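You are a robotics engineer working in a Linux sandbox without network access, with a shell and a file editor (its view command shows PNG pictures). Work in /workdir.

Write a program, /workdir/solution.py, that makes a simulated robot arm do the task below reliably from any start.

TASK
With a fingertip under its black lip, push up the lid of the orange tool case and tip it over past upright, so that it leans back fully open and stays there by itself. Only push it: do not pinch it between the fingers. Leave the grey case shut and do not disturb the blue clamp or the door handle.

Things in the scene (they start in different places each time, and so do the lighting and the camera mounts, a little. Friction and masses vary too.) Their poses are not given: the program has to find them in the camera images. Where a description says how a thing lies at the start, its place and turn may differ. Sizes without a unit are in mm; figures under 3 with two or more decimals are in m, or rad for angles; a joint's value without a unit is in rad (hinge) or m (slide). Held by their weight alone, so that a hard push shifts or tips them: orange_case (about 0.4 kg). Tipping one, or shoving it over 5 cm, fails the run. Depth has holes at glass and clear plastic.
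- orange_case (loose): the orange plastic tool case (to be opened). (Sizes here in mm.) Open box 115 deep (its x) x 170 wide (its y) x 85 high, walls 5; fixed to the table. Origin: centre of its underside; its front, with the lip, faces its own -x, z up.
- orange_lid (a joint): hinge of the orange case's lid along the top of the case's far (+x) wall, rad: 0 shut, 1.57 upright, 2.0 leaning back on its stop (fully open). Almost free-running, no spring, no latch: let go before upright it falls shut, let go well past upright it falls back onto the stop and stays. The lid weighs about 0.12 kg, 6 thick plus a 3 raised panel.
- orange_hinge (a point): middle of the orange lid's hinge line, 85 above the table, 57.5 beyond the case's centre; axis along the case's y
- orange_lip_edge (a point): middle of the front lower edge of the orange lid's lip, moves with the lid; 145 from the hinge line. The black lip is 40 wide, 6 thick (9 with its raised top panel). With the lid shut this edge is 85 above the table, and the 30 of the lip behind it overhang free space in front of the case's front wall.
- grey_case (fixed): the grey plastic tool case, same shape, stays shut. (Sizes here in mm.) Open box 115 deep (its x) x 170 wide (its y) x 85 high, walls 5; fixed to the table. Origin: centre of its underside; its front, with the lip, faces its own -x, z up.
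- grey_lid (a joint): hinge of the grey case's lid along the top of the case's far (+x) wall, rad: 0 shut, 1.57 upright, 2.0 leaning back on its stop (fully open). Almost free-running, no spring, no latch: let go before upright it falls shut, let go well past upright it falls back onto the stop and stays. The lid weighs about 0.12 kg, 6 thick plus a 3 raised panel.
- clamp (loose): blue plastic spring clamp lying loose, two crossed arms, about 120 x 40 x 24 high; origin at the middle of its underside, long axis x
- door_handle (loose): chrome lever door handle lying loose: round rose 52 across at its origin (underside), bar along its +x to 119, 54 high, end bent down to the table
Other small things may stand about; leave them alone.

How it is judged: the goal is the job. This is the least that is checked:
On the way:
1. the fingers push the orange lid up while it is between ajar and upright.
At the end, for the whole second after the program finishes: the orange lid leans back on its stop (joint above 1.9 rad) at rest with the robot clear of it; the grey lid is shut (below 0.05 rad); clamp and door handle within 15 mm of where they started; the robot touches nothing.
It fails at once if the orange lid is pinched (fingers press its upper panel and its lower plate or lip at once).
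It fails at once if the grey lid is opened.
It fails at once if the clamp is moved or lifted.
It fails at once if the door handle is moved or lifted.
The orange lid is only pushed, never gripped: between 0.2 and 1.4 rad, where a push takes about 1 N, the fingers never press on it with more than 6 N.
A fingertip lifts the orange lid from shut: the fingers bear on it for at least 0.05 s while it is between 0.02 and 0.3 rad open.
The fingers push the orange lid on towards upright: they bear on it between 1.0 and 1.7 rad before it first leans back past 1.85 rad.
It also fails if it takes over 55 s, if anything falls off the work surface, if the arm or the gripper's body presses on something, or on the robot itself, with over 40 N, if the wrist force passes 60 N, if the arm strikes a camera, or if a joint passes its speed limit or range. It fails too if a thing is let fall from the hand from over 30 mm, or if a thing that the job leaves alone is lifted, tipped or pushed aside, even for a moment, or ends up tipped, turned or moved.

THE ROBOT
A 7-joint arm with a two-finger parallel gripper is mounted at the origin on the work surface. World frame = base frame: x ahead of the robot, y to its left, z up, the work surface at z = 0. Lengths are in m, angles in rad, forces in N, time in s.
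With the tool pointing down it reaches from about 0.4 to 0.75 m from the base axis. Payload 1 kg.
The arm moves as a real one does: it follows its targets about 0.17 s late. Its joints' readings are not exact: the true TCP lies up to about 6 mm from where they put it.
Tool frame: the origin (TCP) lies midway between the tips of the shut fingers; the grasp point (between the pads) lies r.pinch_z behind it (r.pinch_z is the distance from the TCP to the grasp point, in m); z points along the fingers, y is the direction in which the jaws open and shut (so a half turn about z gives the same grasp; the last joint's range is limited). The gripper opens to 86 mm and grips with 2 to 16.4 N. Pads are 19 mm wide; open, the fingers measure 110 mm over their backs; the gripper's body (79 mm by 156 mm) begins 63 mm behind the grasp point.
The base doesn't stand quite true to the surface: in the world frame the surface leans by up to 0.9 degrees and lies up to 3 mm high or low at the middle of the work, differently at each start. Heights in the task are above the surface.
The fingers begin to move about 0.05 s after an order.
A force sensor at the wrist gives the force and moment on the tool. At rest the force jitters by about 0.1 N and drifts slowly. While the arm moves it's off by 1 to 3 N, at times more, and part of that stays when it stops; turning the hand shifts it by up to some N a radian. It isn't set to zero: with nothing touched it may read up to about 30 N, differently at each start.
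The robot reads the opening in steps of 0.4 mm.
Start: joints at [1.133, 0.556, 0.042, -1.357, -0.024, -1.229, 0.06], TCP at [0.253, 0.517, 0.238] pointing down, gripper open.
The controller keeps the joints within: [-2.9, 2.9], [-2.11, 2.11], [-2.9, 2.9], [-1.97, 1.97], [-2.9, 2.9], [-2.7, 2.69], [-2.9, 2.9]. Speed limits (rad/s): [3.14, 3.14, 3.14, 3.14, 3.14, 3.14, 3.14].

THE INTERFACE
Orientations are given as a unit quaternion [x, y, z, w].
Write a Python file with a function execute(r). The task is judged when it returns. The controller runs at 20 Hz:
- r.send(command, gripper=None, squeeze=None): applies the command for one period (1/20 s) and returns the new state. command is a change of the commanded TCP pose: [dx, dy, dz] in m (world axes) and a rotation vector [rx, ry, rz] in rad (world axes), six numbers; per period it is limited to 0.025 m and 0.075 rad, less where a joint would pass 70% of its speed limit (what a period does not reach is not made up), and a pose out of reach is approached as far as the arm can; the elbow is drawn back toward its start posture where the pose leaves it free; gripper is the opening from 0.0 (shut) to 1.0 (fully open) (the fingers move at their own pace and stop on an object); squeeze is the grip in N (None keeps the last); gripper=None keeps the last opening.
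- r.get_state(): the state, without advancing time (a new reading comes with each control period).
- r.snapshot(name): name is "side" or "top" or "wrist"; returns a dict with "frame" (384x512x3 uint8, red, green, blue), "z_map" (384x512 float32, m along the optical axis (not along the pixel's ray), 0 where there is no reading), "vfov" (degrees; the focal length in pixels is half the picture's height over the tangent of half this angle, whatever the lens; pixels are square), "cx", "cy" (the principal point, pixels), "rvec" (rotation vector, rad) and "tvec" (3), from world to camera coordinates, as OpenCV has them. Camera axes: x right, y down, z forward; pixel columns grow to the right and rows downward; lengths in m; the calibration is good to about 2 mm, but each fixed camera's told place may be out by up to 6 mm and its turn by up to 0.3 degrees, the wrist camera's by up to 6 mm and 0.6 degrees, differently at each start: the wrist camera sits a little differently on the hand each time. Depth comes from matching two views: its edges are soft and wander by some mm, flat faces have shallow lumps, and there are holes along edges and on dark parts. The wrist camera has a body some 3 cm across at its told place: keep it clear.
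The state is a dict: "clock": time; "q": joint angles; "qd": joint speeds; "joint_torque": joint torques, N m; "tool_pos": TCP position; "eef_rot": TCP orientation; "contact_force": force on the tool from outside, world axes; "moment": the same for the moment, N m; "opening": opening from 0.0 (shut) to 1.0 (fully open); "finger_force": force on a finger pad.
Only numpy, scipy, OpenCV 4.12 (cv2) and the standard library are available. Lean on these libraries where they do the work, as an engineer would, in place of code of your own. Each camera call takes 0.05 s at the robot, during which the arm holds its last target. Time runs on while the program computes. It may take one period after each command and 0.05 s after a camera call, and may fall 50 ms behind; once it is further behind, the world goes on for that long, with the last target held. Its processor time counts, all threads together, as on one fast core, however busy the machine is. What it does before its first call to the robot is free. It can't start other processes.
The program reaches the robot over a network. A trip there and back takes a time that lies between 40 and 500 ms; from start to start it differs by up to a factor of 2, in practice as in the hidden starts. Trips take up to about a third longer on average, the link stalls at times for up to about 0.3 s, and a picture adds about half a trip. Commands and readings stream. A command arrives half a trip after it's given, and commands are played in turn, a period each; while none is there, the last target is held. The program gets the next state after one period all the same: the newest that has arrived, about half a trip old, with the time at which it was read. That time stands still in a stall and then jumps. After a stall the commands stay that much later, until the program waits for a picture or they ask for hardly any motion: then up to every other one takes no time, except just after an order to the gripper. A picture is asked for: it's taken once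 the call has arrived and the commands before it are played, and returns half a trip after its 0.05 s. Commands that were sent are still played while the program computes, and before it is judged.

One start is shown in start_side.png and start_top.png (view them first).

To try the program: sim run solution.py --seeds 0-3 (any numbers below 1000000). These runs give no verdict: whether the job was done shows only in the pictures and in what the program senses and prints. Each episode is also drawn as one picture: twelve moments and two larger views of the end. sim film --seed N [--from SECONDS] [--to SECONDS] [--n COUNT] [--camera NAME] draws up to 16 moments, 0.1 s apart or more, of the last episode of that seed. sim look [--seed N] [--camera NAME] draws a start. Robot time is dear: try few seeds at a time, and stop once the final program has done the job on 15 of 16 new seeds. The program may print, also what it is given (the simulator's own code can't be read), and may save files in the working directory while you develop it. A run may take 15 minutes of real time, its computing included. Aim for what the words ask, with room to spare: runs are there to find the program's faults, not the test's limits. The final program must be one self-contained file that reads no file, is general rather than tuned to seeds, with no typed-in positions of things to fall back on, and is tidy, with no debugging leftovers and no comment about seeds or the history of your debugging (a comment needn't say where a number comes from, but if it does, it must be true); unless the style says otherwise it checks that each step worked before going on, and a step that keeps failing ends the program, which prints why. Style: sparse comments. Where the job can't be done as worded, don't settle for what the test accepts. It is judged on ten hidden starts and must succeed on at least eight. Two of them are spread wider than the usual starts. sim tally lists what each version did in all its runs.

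View /workdir/start_side.png

View /workdir/start_top.png

```bash
cd /workdir; ls -la; sim --help; sim run --help; sim look --help; sim film --help; python3 -c "import numpy,scipy,cv2;print(numpy.__version__,scipy.__version__,cv2.__version__)"; nproc
```

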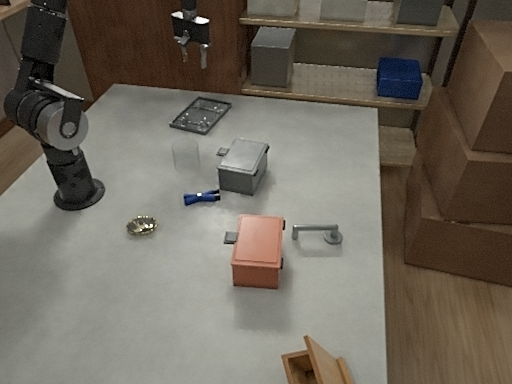

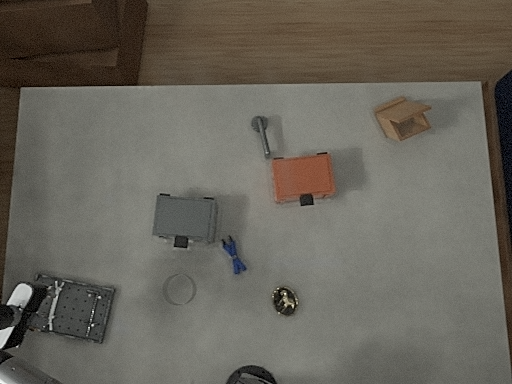

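```text
total 548
drwxr-xr-x  3 agent agent   4096 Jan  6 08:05 .
drwxr-xr-x 23 root  root    4096 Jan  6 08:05 ..
drwxr-xr-x  2 agent agent   4096 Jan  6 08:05 pics
-rw-r--r--  1 agent agent 265900 Jan  1  1970 start_side.png
-rw-r--r--  1 agent agent 281376 Jan  1  1970 start_top.png
usage: sim [-h] {run,look,film,tally} ...

positional arguments:
  {run,look,film,tally}

options:
  -h, --help            show this help message and exit
usage: sim run [-h] [--seeds SEEDS] [--film] program

positional arguments:
  program

options:
  -h, --help     show this help message and exit
  --seeds SEEDS
  --film
usage: sim look [-h] [--seed SEED] [--camera CAMERA]

options:
  -h, --help       show this help message and exit
  --seed SEED
  --camera CAMERA
usage: sim film [-h] [--seed SEED] [--from START] [--to STOP] [--n N]
                [--camera CAMERA]

options:
  -h, --help       show this help message and exit
  --seed SEED
  --from START
  --to STOP
  --n N
  --camera CAMERA
2.3.5 1.16.1 4.12.0
4
```

```bash
cd /workdir; for s in 1 2 3 4 5 6 7 8; do sim look --seed $s --camera top; done; sim look --seed 1 --camera wrist; ls pics; sim tally
```

```text
picture: /workdir/pics/look_1.png
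picture: /workdir/pics/look_2.png
picture: /workdir/pics/look_3.png
picture: /workdir/pics/look_4.png
picture: /workdir/pics/look_5.png
picture: /workdir/pics/look_6.png
picture: /workdir/pics/look_7.png
picture: /workdir/pics/look_8.png
picture: /workdir/pics/look_9.png
look_1.png
look_2.png
look_3.png
look_4.png
look_5.png
look_6.png
look_7.png
look_8.png
look_9.png
no runs yet
```

```bash
cd /workdir; python3 -c "
import cv2,numpy as np
im=[cv2.imread(f'pics/look_{i}.png') for i in range(1,10)]
print([i.shape for i in im])
cv2.imwrite('m.png',np.vstack([np.hstack(im[i:i+3]) for i in (0,3,6)]))"
```

View /workdir/m.png

```text
[(384, 512, 3), (384, 512, 3), (384, 512, 3), (384, 512, 3), (384, 512, 3), (384, 512, 3), (384, 512, 3), (384, 512, 3), (384, 512, 3)]
```

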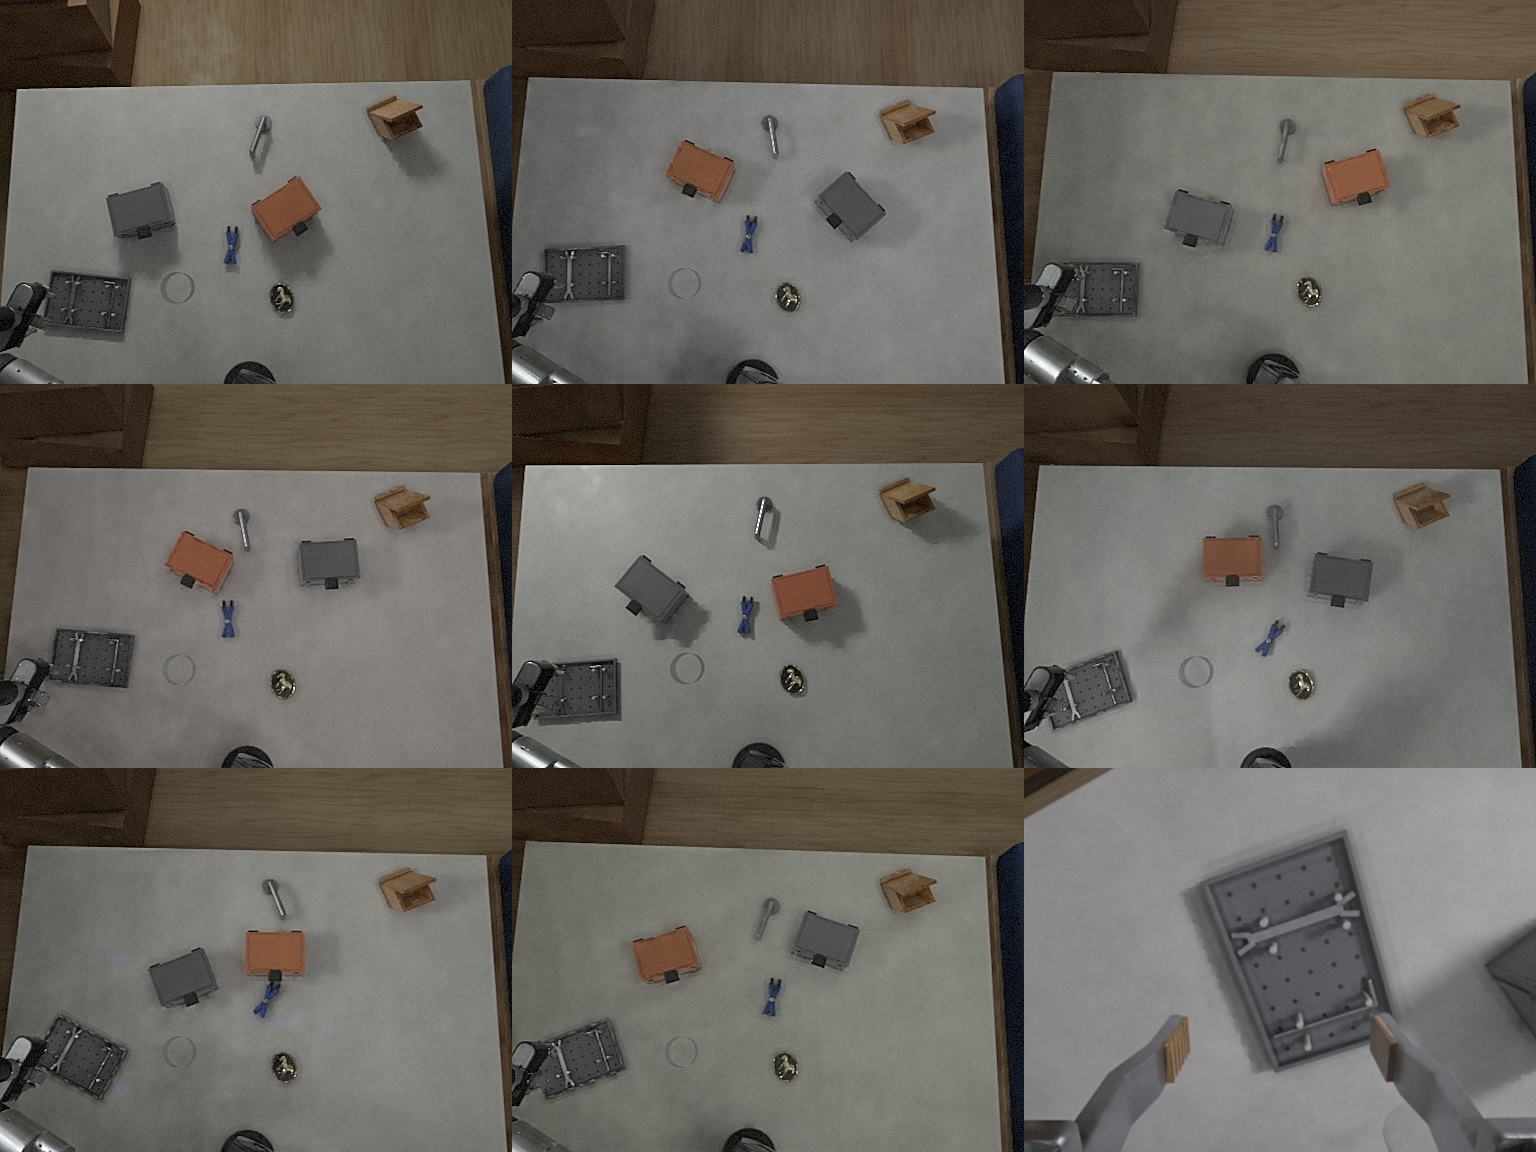

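```bash
cd /workdir; mkdir -p dev; cat > dev/probe.py <<'E'
import numpy as np, pickle
from scipy.spatial.transform import Rotation as R
def execute(r):
    log=[];sn={}
    s=r.get_state(); print(s, r.pinch_z, [a for a in dir(r) if not a.startswith('_')])
    for n in ('top','side','wrist'): sn[n]=r.snapshot(n); sn[n]['s']=r.get_state()
    P=[np.array(s['tool_pos']),R.from_quat(s['eef_rot'])]
    print(P[1].as_matrix())
    def go(p,Q,T,g=None,hold=12):
        n=int(T*20);p0,Q0=P;rv=(Q*Q0.inv()).as_rotvec();last=0
        for i in range(1,n+1):
            u=i/n;u=u*u*(3-2*u)
            st=r.send(np.r_[(np.array(p)-p0)*(u-last),rv*(u-last)],gripper=g);last=u
            log.append((p0+(np.array(p)-p0)*u,st))
        P[:]=[np.array(p),Q]
        for i in range(hold): log.append((P[0],r.send(np.zeros(6))))
        st=log[-1][1];print(np.round(st['tool_pos']-P[0],4),np.round((R.from_quat(st['eef_rot'])*Q.inv()).as_rotvec(),3),np.round(st['q'],2),np.round(st['contact_force'],1))
    def snap(k):
        for n in ('top','side','wrist'): sn[n+k]=r.snapshot(n); sn[n+k]['s']=r.get_state()
    Q0=P[1]
    go([.3,.48,.32],Q0,1.5,0.)
    Q1=R.from_rotvec([0,0,-1.1])*Q0
    go([.55,-.1,.28],Q1,3.5); snap('1')
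    go([.55,-.1,.25],R.from_rotvec([.8,0,0])*Q1,2.5); snap('2')
    go([.55,-.3,.25],R.from_rotvec([-.9,0,0])*Q1,4); snap('3')
    go([.62,-.3,.25],R.from_rotvec([0,-.7,0])*Q1,3); snap('4')
    go([.55,-.3,.25],R.from_rotvec([0,0,1.5])*Q1,3); snap('5')
    go([.55,0.1,.35],R.from_rotvec([.5,.4,0])*R.from_rotvec([0,0,-.5])*Q1,4)
    pickle.dump((log,sn),open('/workdir/dev/probe.pkl','wb'))
E
sim run dev/probe.py --seeds 0
```

```text
seed 0: ran (30.51 s)
  peaks (forces smoothed over 0.04 s; joint_speed as a share of its limit): {'wrist_N': 0.72, 'joint_speed': 0.3}
  printed:
    {'clock': 0.0, 'q': array([ 1.13253554,  0.55586159,  0.0436085 , -1.36539225, -0.02161844,
           -1.22920397,  0.06033149]), 'qd': array([-0.00658454, -0.001303  , -0.00434677, -0.00030557, -0.00145216,
            0.00163737,  0.00078373]), 'joint_torque': array([ -0.12462226, -40.2669042 ,  -1.73413318,   8.94825941,
            -0.63963141,  -0.04924291,   0.06329482]), 'tool_pos': array([0.24999352, 0.51388953, 0.23548891]), 'eef_rot': array([ 0.84812809,  0.52977308, -0.00418088,  0.00132052]), 'contact_force': array([  6.24950497,  12.06010296, -20.20376912]), 'moment': array([ 0.28912523, -0.36679002, -0.13095501]), 'finger_force': 0.0, 'opening': 0.9988543371522095} 0.0115 ['Unreachable', 'get_state', 'pinch_z', 'send', 'snapshot']
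    [[ 0.43864602  0.8986419  -0.00569269]
     [ 0.89861982 -0.43867749 -0.00666978]
     [-0.008491   -0.0021899  -0.99996155]]
    [0.0024 0.0027 0.0029] [ 0.006 -0.005 -0.   ] [ 1.02  0.49  0.06 -1.21 -0.03 -1.44 -0.04] [  5.9  12.3 -20.8]
    [0.004  0.0029 0.0012] [-0.002 -0.006  0.   ] [-0.04  0.55 -0.15 -1.27  0.08 -1.33 -0.21] [  7.3  11.5 -20.3]
    [0.0036 0.0025 0.0037] [-0.001 -0.008 -0.006] [-0.65  0.72  0.29 -1.21  0.54 -1.59 -0.5 ] [  6.6  11.3 -19.8]
    [0.0026 0.0026 0.0031] [-0.002 -0.006  0.006] [ 0.18  0.76 -0.44 -1.57 -0.79 -0.89  0.37] [  7.   11.2 -20.4]
    [0.0022 0.0023 0.0032] [-0.001 -0.009 -0.002] [-0.87  0.44  0.43 -1.68  0.36 -0.47 -0.83] [  6.4  11.3 -19.7]
    [0.0023 0.0018 0.0031] [ 0.006 -0.002 -0.001] [-0.64  0.61  0.34 -1.21 -0.2  -1.35 -1.83] [  5.7  12.1 -20.3]
    [0.0026 0.0036 0.0031] [-0.005 -0.006 -0.   ] [-0.14  0.72  0.26 -0.82  0.38 -1.97  0.66] [  7.   11.2 -20.8]
seed 0 drawn, picture: /workdir/pics/film_1_0.png
1 run
```

View /workdir/pics/film_1_0.png

```bash
cd /workdir; cat > dev/v.py <<'E'
import pickle,numpy as np,cv2
from scipy.spatial.transform import Rotation as R
np.set_printoptions(precision=4,suppress=True,linewidth=150)
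log,sn=pickle.load(open('dev/probe.pkl','rb'))
for k,v in sn.items():
    Rc=R.from_rotvec(np.ravel(v['rvec'])).as_matrix();c=-Rc.T@np.ravel(v['tvec'])
    print(k,v['vfov'],v['cx'],v['cy'],c,Rc[2])
    if 'wrist' in k:
        T=R.from_quat(v['s']['eef_rot']).as_matrix();print('  in tool',T.T@(c-v['s']['tool_pos']),(T.T@Rc.T).ravel())
def d(v,a,b): 
    z=v['z_map'];im=cv2.applyColorMap(np.clip((z-a)/(b-a)*255,0,255).astype('u1'),cv2.COLORMAP_TURBO);im[z==0]=0;return im
f=lambda k:sn[k]['frame'][...,::-1]
cv2.imwrite('m.png',np.vstack([np.hstack([f('wrist1'),f('side2'),f('side4')]),np.hstack([d(sn['wrist1'],.05,.45),d(sn['top'],.9,1.5),f('top4')]),np.hstack([f('wrist4'),f('side5'),f('side3')])]))
E
python3 dev/v.py
```

View /workdir/m.png

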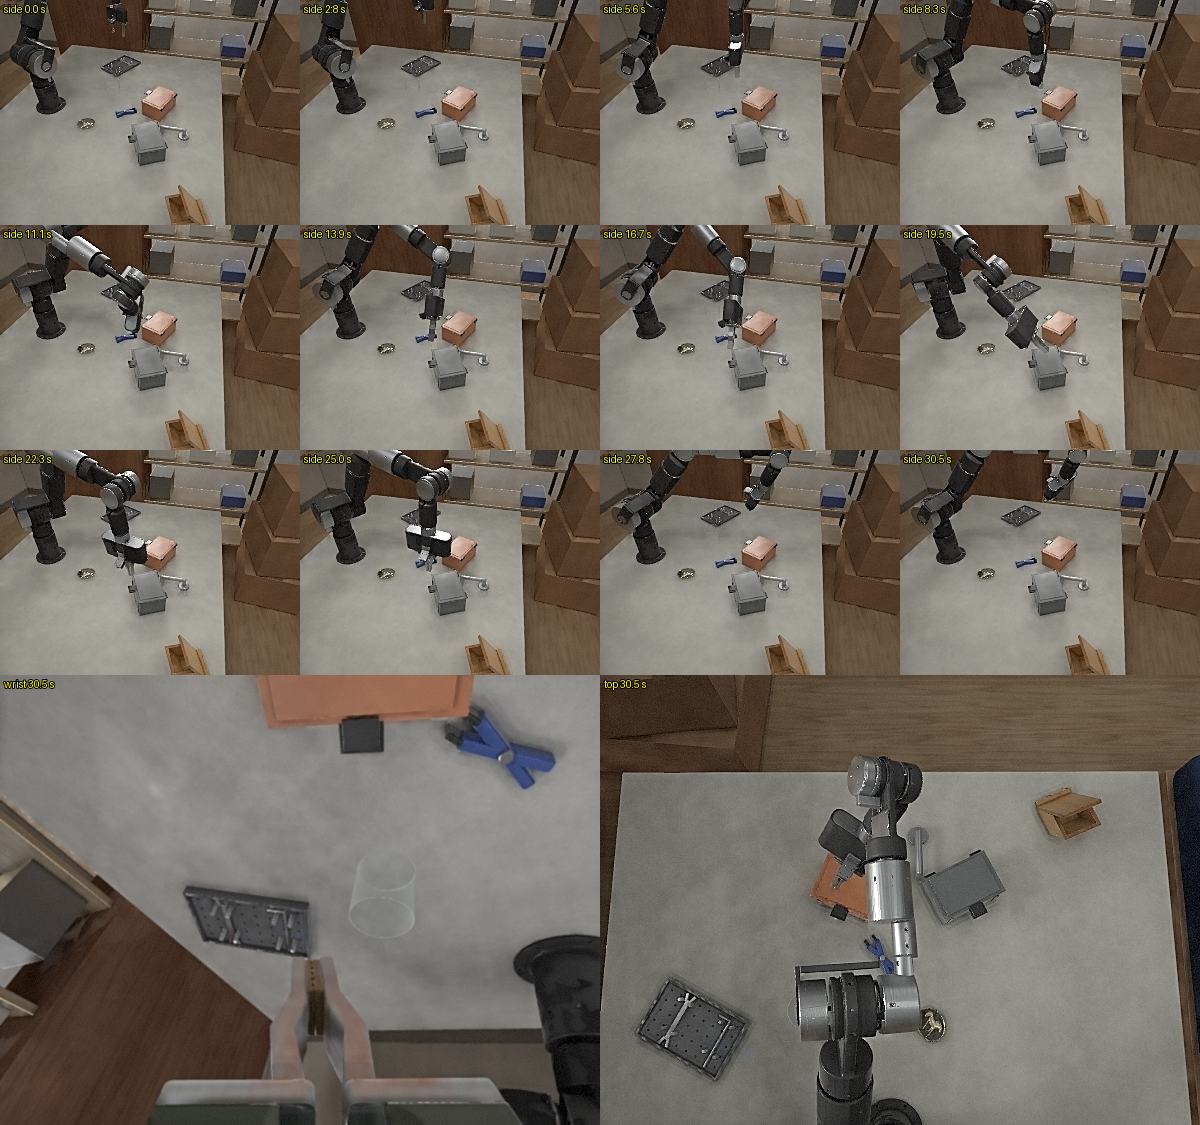

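```text
top 43.93245526959256 251.0191047111651 190.73161024234153 [ 0.3217 -0.0314  1.4554] [ 0.181   0.0058 -0.9835]
side 50.75973475417587 251.97575531767794 197.87037092608085 [ 0.7547 -0.8641  0.8213] [-0.1577  0.742  -0.6515]
wrist 59.97644606152662 257.3081480529377 197.32039376890555 [0.2779 0.5788 0.3812] [-0.123  -0.2445 -0.9618]
  in tool [ 0.0693 -0.0037 -0.1463] [ 0.0004 -0.9641 -0.2655  1.      0.0007 -0.0012  0.0013 -0.2655  0.9641]
top1 43.93245526959256 251.0191047111651 190.73161024234153 [ 0.3217 -0.0314  1.4554] [ 0.181   0.0058 -0.9835]
side1 50.75973475417587 251.97575531767794 197.87037092608085 [ 0.7547 -0.8641  0.8213] [-0.1577  0.742  -0.6515]
wrist1 59.97644606152662 257.3081480529377 197.32039376890555 [ 0.6221 -0.0927  0.4293] [-0.2658 -0.0031 -0.964 ]
  in tool [ 0.0694 -0.0035 -0.1463] [ 0.0001 -0.9641 -0.2656  1.      0.0004 -0.0011  0.0012 -0.2656  0.9641]
top2 43.93245526959256 251.0191047111651 190.73161024234153 [ 0.3217 -0.0314  1.4554] [ 0.181   0.0058 -0.9835]
side2 50.75973475417587 251.97575531767794 197.87037092608085 [ 0.7547 -0.8641  0.8213] [-0.1577  0.742  -0.6515]
wrist2 59.97644606152662 257.3081480529377 197.32039376890555 [ 0.6221 -0.1992  0.3567] [-0.2668  0.6907 -0.6721]
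  in tool [ 0.0694 -0.0035 -0.1464] [ 0.0001 -0.9641 -0.2654  1.      0.0004 -0.0011  0.0012 -0.2654  0.9641]
top3 43.93245526959256 251.0191047111651 190.73161024234153 [ 0.3217 -0.0314  1.4554] [ 0.181   0.0058 -0.9835]
side3 50.75973475417587 251.97575531767794 197.87037092608085 [ 0.7547 -0.8641  0.8213] [-0.1577  0.742  -0.6515]
wrist3 59.97644606152662 257.3081480529377 197.32039376890555 [ 0.6219 -0.1799  0.3404] [-0.2653 -0.7575 -0.5964]
  in tool [ 0.0693 -0.0035 -0.1463] [ 0.0001 -0.9641 -0.2655  1.      0.0004 -0.0011  0.0012 -0.2655  0.9641]
top4 43.93245526959256 251.0191047111651 190.73161024234153 [ 0.3217 -0.0314  1.4554] [ 0.181   0.0058 -0.9835]
side4 50.75973475417587 251.97575531767794 197.87037092608085 [ 0.7547 -0.8641  0.8213] [-0.1577  0.742  -0.6515]
wrist4 59.97644606152662 257.3081480529377 197.32039376890555 [ 0.5814 -0.2925  0.4095] [ 0.418  -0.0029 -0.9084]
  in tool [ 0.0694 -0.0036 -0.1463] [ 0.0001 -0.9641 -0.2655  1.      0.0005 -0.0012  0.0013 -0.2655  0.9641]
top5 43.93245526959256 251.0191047111651 190.73161024234153 [ 0.3217 -0.0314  1.4554] [ 0.181   0.0058 -0.9835]
side5 50.75973475417587 251.97575531767794 197.87037092608085 [ 0.7547 -0.8641  0.8213] [-0.1577  0.742  -0.6515]
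wrist5 59.97644606152662 257.3081480529377 197.32039376890555 [ 0.5528 -0.2279  0.3993] [-0.0159 -0.2652 -0.9641]
  in tool [ 0.0694 -0.0035 -0.1463] [ 0.0002 -0.9641 -0.2657  1.      0.0005 -0.0012  0.0013 -0.2657  0.9641]
```

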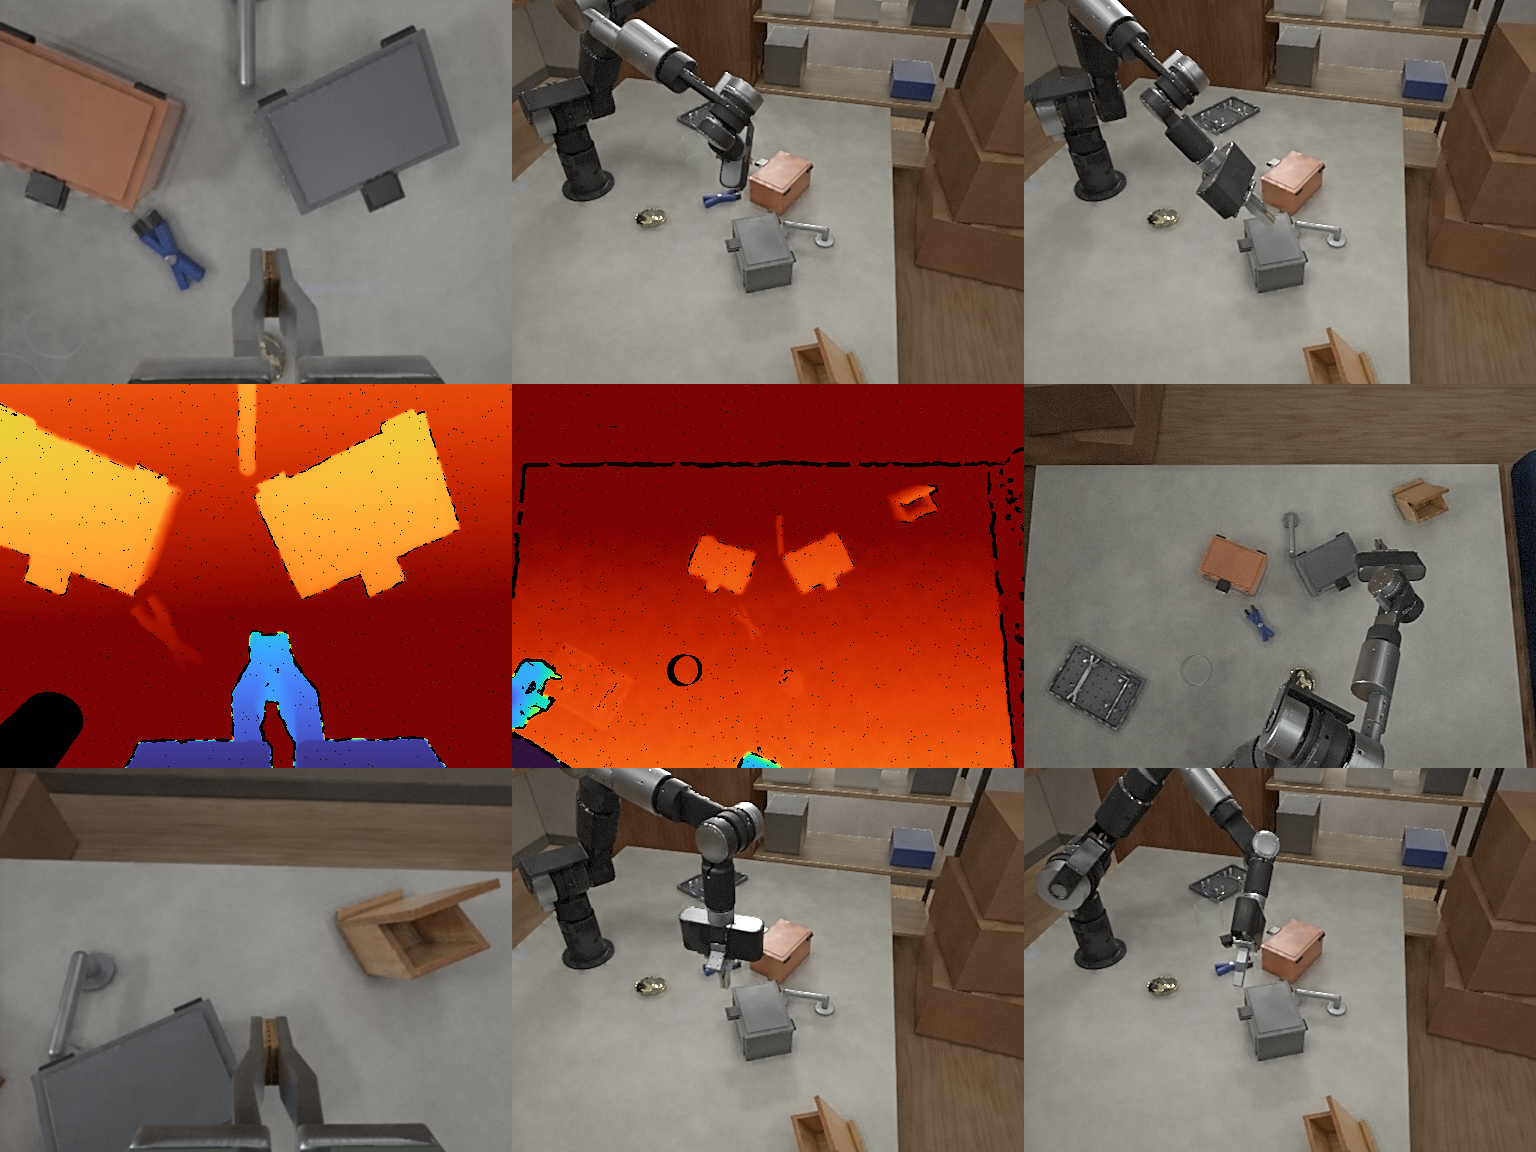

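```bash
cd /workdir; cat > dev/fit.py <<'E'
import pickle,numpy as np,itertools
from scipy.spatial.transform import Rotation as R
from scipy.optimize import least_squares
np.set_printoptions(precision=4,suppress=True,linewidth=150)
log,sn=pickle.load(open('dev/probe.pkl','rb'))
q=np.array([s['q'] for _,s in log]);p=np.array([s['tool_pos'] for _,s in log]);Q=R.from_quat([s['eef_rot'] for _,s in log])
ax=np.array([[0,0,1],[0,1,0]]*3+[[0,0,1]],float)
best=[]
for sg in itertools.product([1,-1],repeat=7):
    M=R.identity(len(q))
    for i in range(7): M=M*R.from_rotvec(q[:,i:i+1]*ax[i]*sg[i])
    E=M.inv()*Q;m=E.mean();best.append(((E*m.inv()).magnitude().max(),sg,m.as_rotvec()))
best.sort(key=lambda b:b[0]);print(best[:3])
sg=best[0][1]
M=R.identity(len(q));A=[]
for i in range(7):
    M=M*R.from_rotvec(q[:,i:i+1]*ax[i]*sg[i]);m=M.as_matrix()
    A.append(m[:,:,[0,1,2]] if i in(0,2,4,6) else m[:,:,[0]][:,:,:0])
A=np.concatenate(A,2).reshape(-1,12)
x,*_=np.linalg.lstsq(A,p.ravel(),rcond=None);print(x.reshape(-1,3),np.abs(A@x-p.ravel()).max())
t=np.array([s['clock'] for _,s in log]);print(t[:30])
from mpl_toolkits import mplot3d
E
python3 dev/fit.py
cat > dev/f2.py <<'E'
import pickle,numpy as np,cv2
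from scipy.spatial.transform import Rotation as R
np.set_printoptions(precision=1,suppress=True,linewidth=150)
log,sn=pickle.load(open('dev/probe.pkl','rb'))
for k in ('wrist1','wrist2','wrist4'):
  v=sn[k];z=v['z_map'];f=192/np.tan(np.radians(v['vfov']/2));u,w=np.meshgrid(np.arange(512),np.arange(384))
  P=np.stack([(u-v['cx'])/f*z,(w-v['cy'])/f*z,z],-1);P=(P-np.ravel(v['tvec']))@R.from_rotvec(np.ravel(v['rvec'])).as_matrix()
  P=(P-v['s']['tool_pos'])@R.from_quat(v['s']['eef_rot']).as_matrix()*1000
  P=P[(z>0)&(z<.19)];print(k)
  for z0 in list(range(8,-30,-4))+list(range(-30,-90,-8)):
    m=P[(P[:,2]<z0)&(P[:,2]>z0-4)]
    if len(m):print(z0,len(m),np.percentile(m[:,0],[5,50,95]),np.percentile(m[:,1],[1,99]))
cv2.imwrite('m.png',np.hstack([cv2.resize(sn['wrist1']['frame'][220:384,190:350,::-1],None,fx=4,fy=4,interpolation=cv2.INTER_CUBIC),cv2.resize(sn['side4']['frame'][100:264,120:280,::-1],None,fx=4,fy=4,interpolation=cv2.INTER_CUBIC)]))
E
python3 dev/f2.py; python3 -c "import matplotlib"
```

View /workdir/m.png

```text
[(np.float64(7.928375767827462e-16), (1, 1, 1, -1, 1, -1, 1), array([-0.    ,  0.    ,  3.1416])), (np.float64(0.9808878352718606), (1, 1, -1, -1, 1, -1, 1), array([-0.0281,  0.0174,  3.011 ])), (np.float64(1.2135359978775966), (1, -1, 1, 1, -1, 1, 1), array([-0.1903, -0.0685,  3.0799]))]
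[[-0.      0.0943  0.2822]
 [ 0.     -0.0725  0.4531]
 [ 0.     -0.0459  0.3519]
 [ 0.     -0.      0.3092]] 1.2212453270876722e-15
[0.5    0.55   0.5917 0.65   0.7    0.7167 0.8083 0.85   0.9083 0.9583 1.0083 1.0583 1.1083 1.15   1.2    1.25   1.3    1.3583 1.4    1.4583 1.5083
 1.5583 1.6083 1.65   1.7083 1.7583 1.7917 1.85   1.9083 1.95  ]
wrist1
8 14 [-63.7 -40.6   0.6] [-36.1  83.1]
4 19 [-67.6  -5.4   2.7] [-7.3 83.6]
0 34 [-52.2   2.8   4.7] [-13.5  39.9]
-4 69 [-50.3   5.1   6. ] [-22.   28.3]
-8 133 [-19.8   5.5   6.1] [-15.6  22.6]
-12 159 [-22.2   5.7   6.2] [-6.4 44.6]
-16 175 [-21.    5.7   6.4] [-14.9  18.4]
-20 200 [-24.4   5.5   6.4] [-14.6  25.6]
-24 207 [-20.5   5.7   6.5] [-9.8 23.5]
-28 678 [-10.5   1.2   6.3] [-6.3 10.9]
-30 642 [-10.4   0.5   6.2] [-8.2 11.9]
-38 430 [-11.2   4.5   6.4] [-12.5  15. ]
-46 591 [-9.5  4.7  6.5] [-11.8  16.7]
-54 381 [-5.8  5.9  6.7] [-11.2  39.2]
-62 482 [-2.1  5.9  6.7] [-18.1  30.5]
-70 440 [3.7 6.1 6.9] [-35.7  36.8]
-78 139 [ 5.9 11.5 13.4] [-33.2  40.8]
-86 4100 [14.2 15.3 16.1] [-29.   33.1]
wrist2
8 14 [-65.1  -1.9   0.9] [-7.4 81.8]
4 24 [-51.7  -3.6   2.6] [-7.7 16.3]
0 27 [-55.2   2.3   4.7] [-22.9  84.2]
-4 66 [-25.8   5.1   5.9] [-7.1 35.4]
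-8 137 [-28.6   5.3   6. ] [-6.5 19.5]
-12 155 [-23.2   5.5   6.1] [-6.7 11.3]
-16 180 [-26.8   5.5   6.1] [-14.9  70.7]
-20 201 [-24.8   5.5   6.2] [-14.8  15.7]
-24 197 [-16.2   5.4   6.1] [-8.  16.2]
-28 676 [-11.4   1.1   5.9] [-6.1 12.3]
-30 650 [-10.7   0.7   6. ] [-6.1 12.5]
-38 450 [-11.4   4.8   6.5] [-8.8 18.1]
-46 585 [-10.2   5.    6.5] [-11.1  20. ]
-54 410 [-6.   5.8  6.6] [-11.6  31.5]
-62 495 [-1.9  6.   6.7] [-25.9  47.1]
-70 409 [4.2 6.1 6.8] [-24.5  24.7]
-78 144 [ 5.9 11.  13.1] [-34.  40.]
-86 4087 [14.2 15.3 16.1] [-29.   33.2]
wrist4
8 13 [-72.4  -2.3   1.6] [-61.5 101.1]
4 17 [-59.6   1.3   1.8] [-58.5  12.5]
0 25 [-35.7   2.7   4.8] [-57.2  23.3]
-4 65 [-28.9   5.2   6.1] [-9.6 13.8]
-8 136 [-18.9   5.5   6.2] [-7.  18.6]
-12 160 [-21.5   5.7   6.3] [-7.  18.4]
-16 190 [-11.2   5.6   6.3] [-11.8  13.1]
-20 197 [-14.4   5.5   6.3] [-12.5  14.2]
-24 205 [-16.3   5.6   6.4] [-13.8  18.9]
-28 655 [-11.    1.6   6.1] [-8.  10.6]
-30 586 [-10.2   1.1   6. ] [-9.1  9.9]
-38 456 [-11.5   4.6   6.2] [-12.6  18.2]
-46 583 [-10.1   4.9   6.4] [-12.1  15.8]
-54 364 [-4.4  5.9  6.6] [-11.1  17.4]
-62 492 [-0.9  5.9  6.7] [-15.2  18.2]
-70 439 [4.  6.  6.8] [-34.2  38.2]
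-78 133 [ 6.1 11.4 13.2] [-33.5  40.5]
-86 4084 [14.1 15.3 16.1] [-29.1  33.1]
Traceback (most recent call last):
  File "/workdir/dev/fit.py", line 22, in <module>
    from mpl_toolkits import mplot3d
ModuleNotFoundError: No module named 'mpl_toolkits'
Traceback (most recent call last):
  File "<string>", line 1, in <module>
    import matplotlib
ModuleNotFoundError: No module named 'matplotlib'
```

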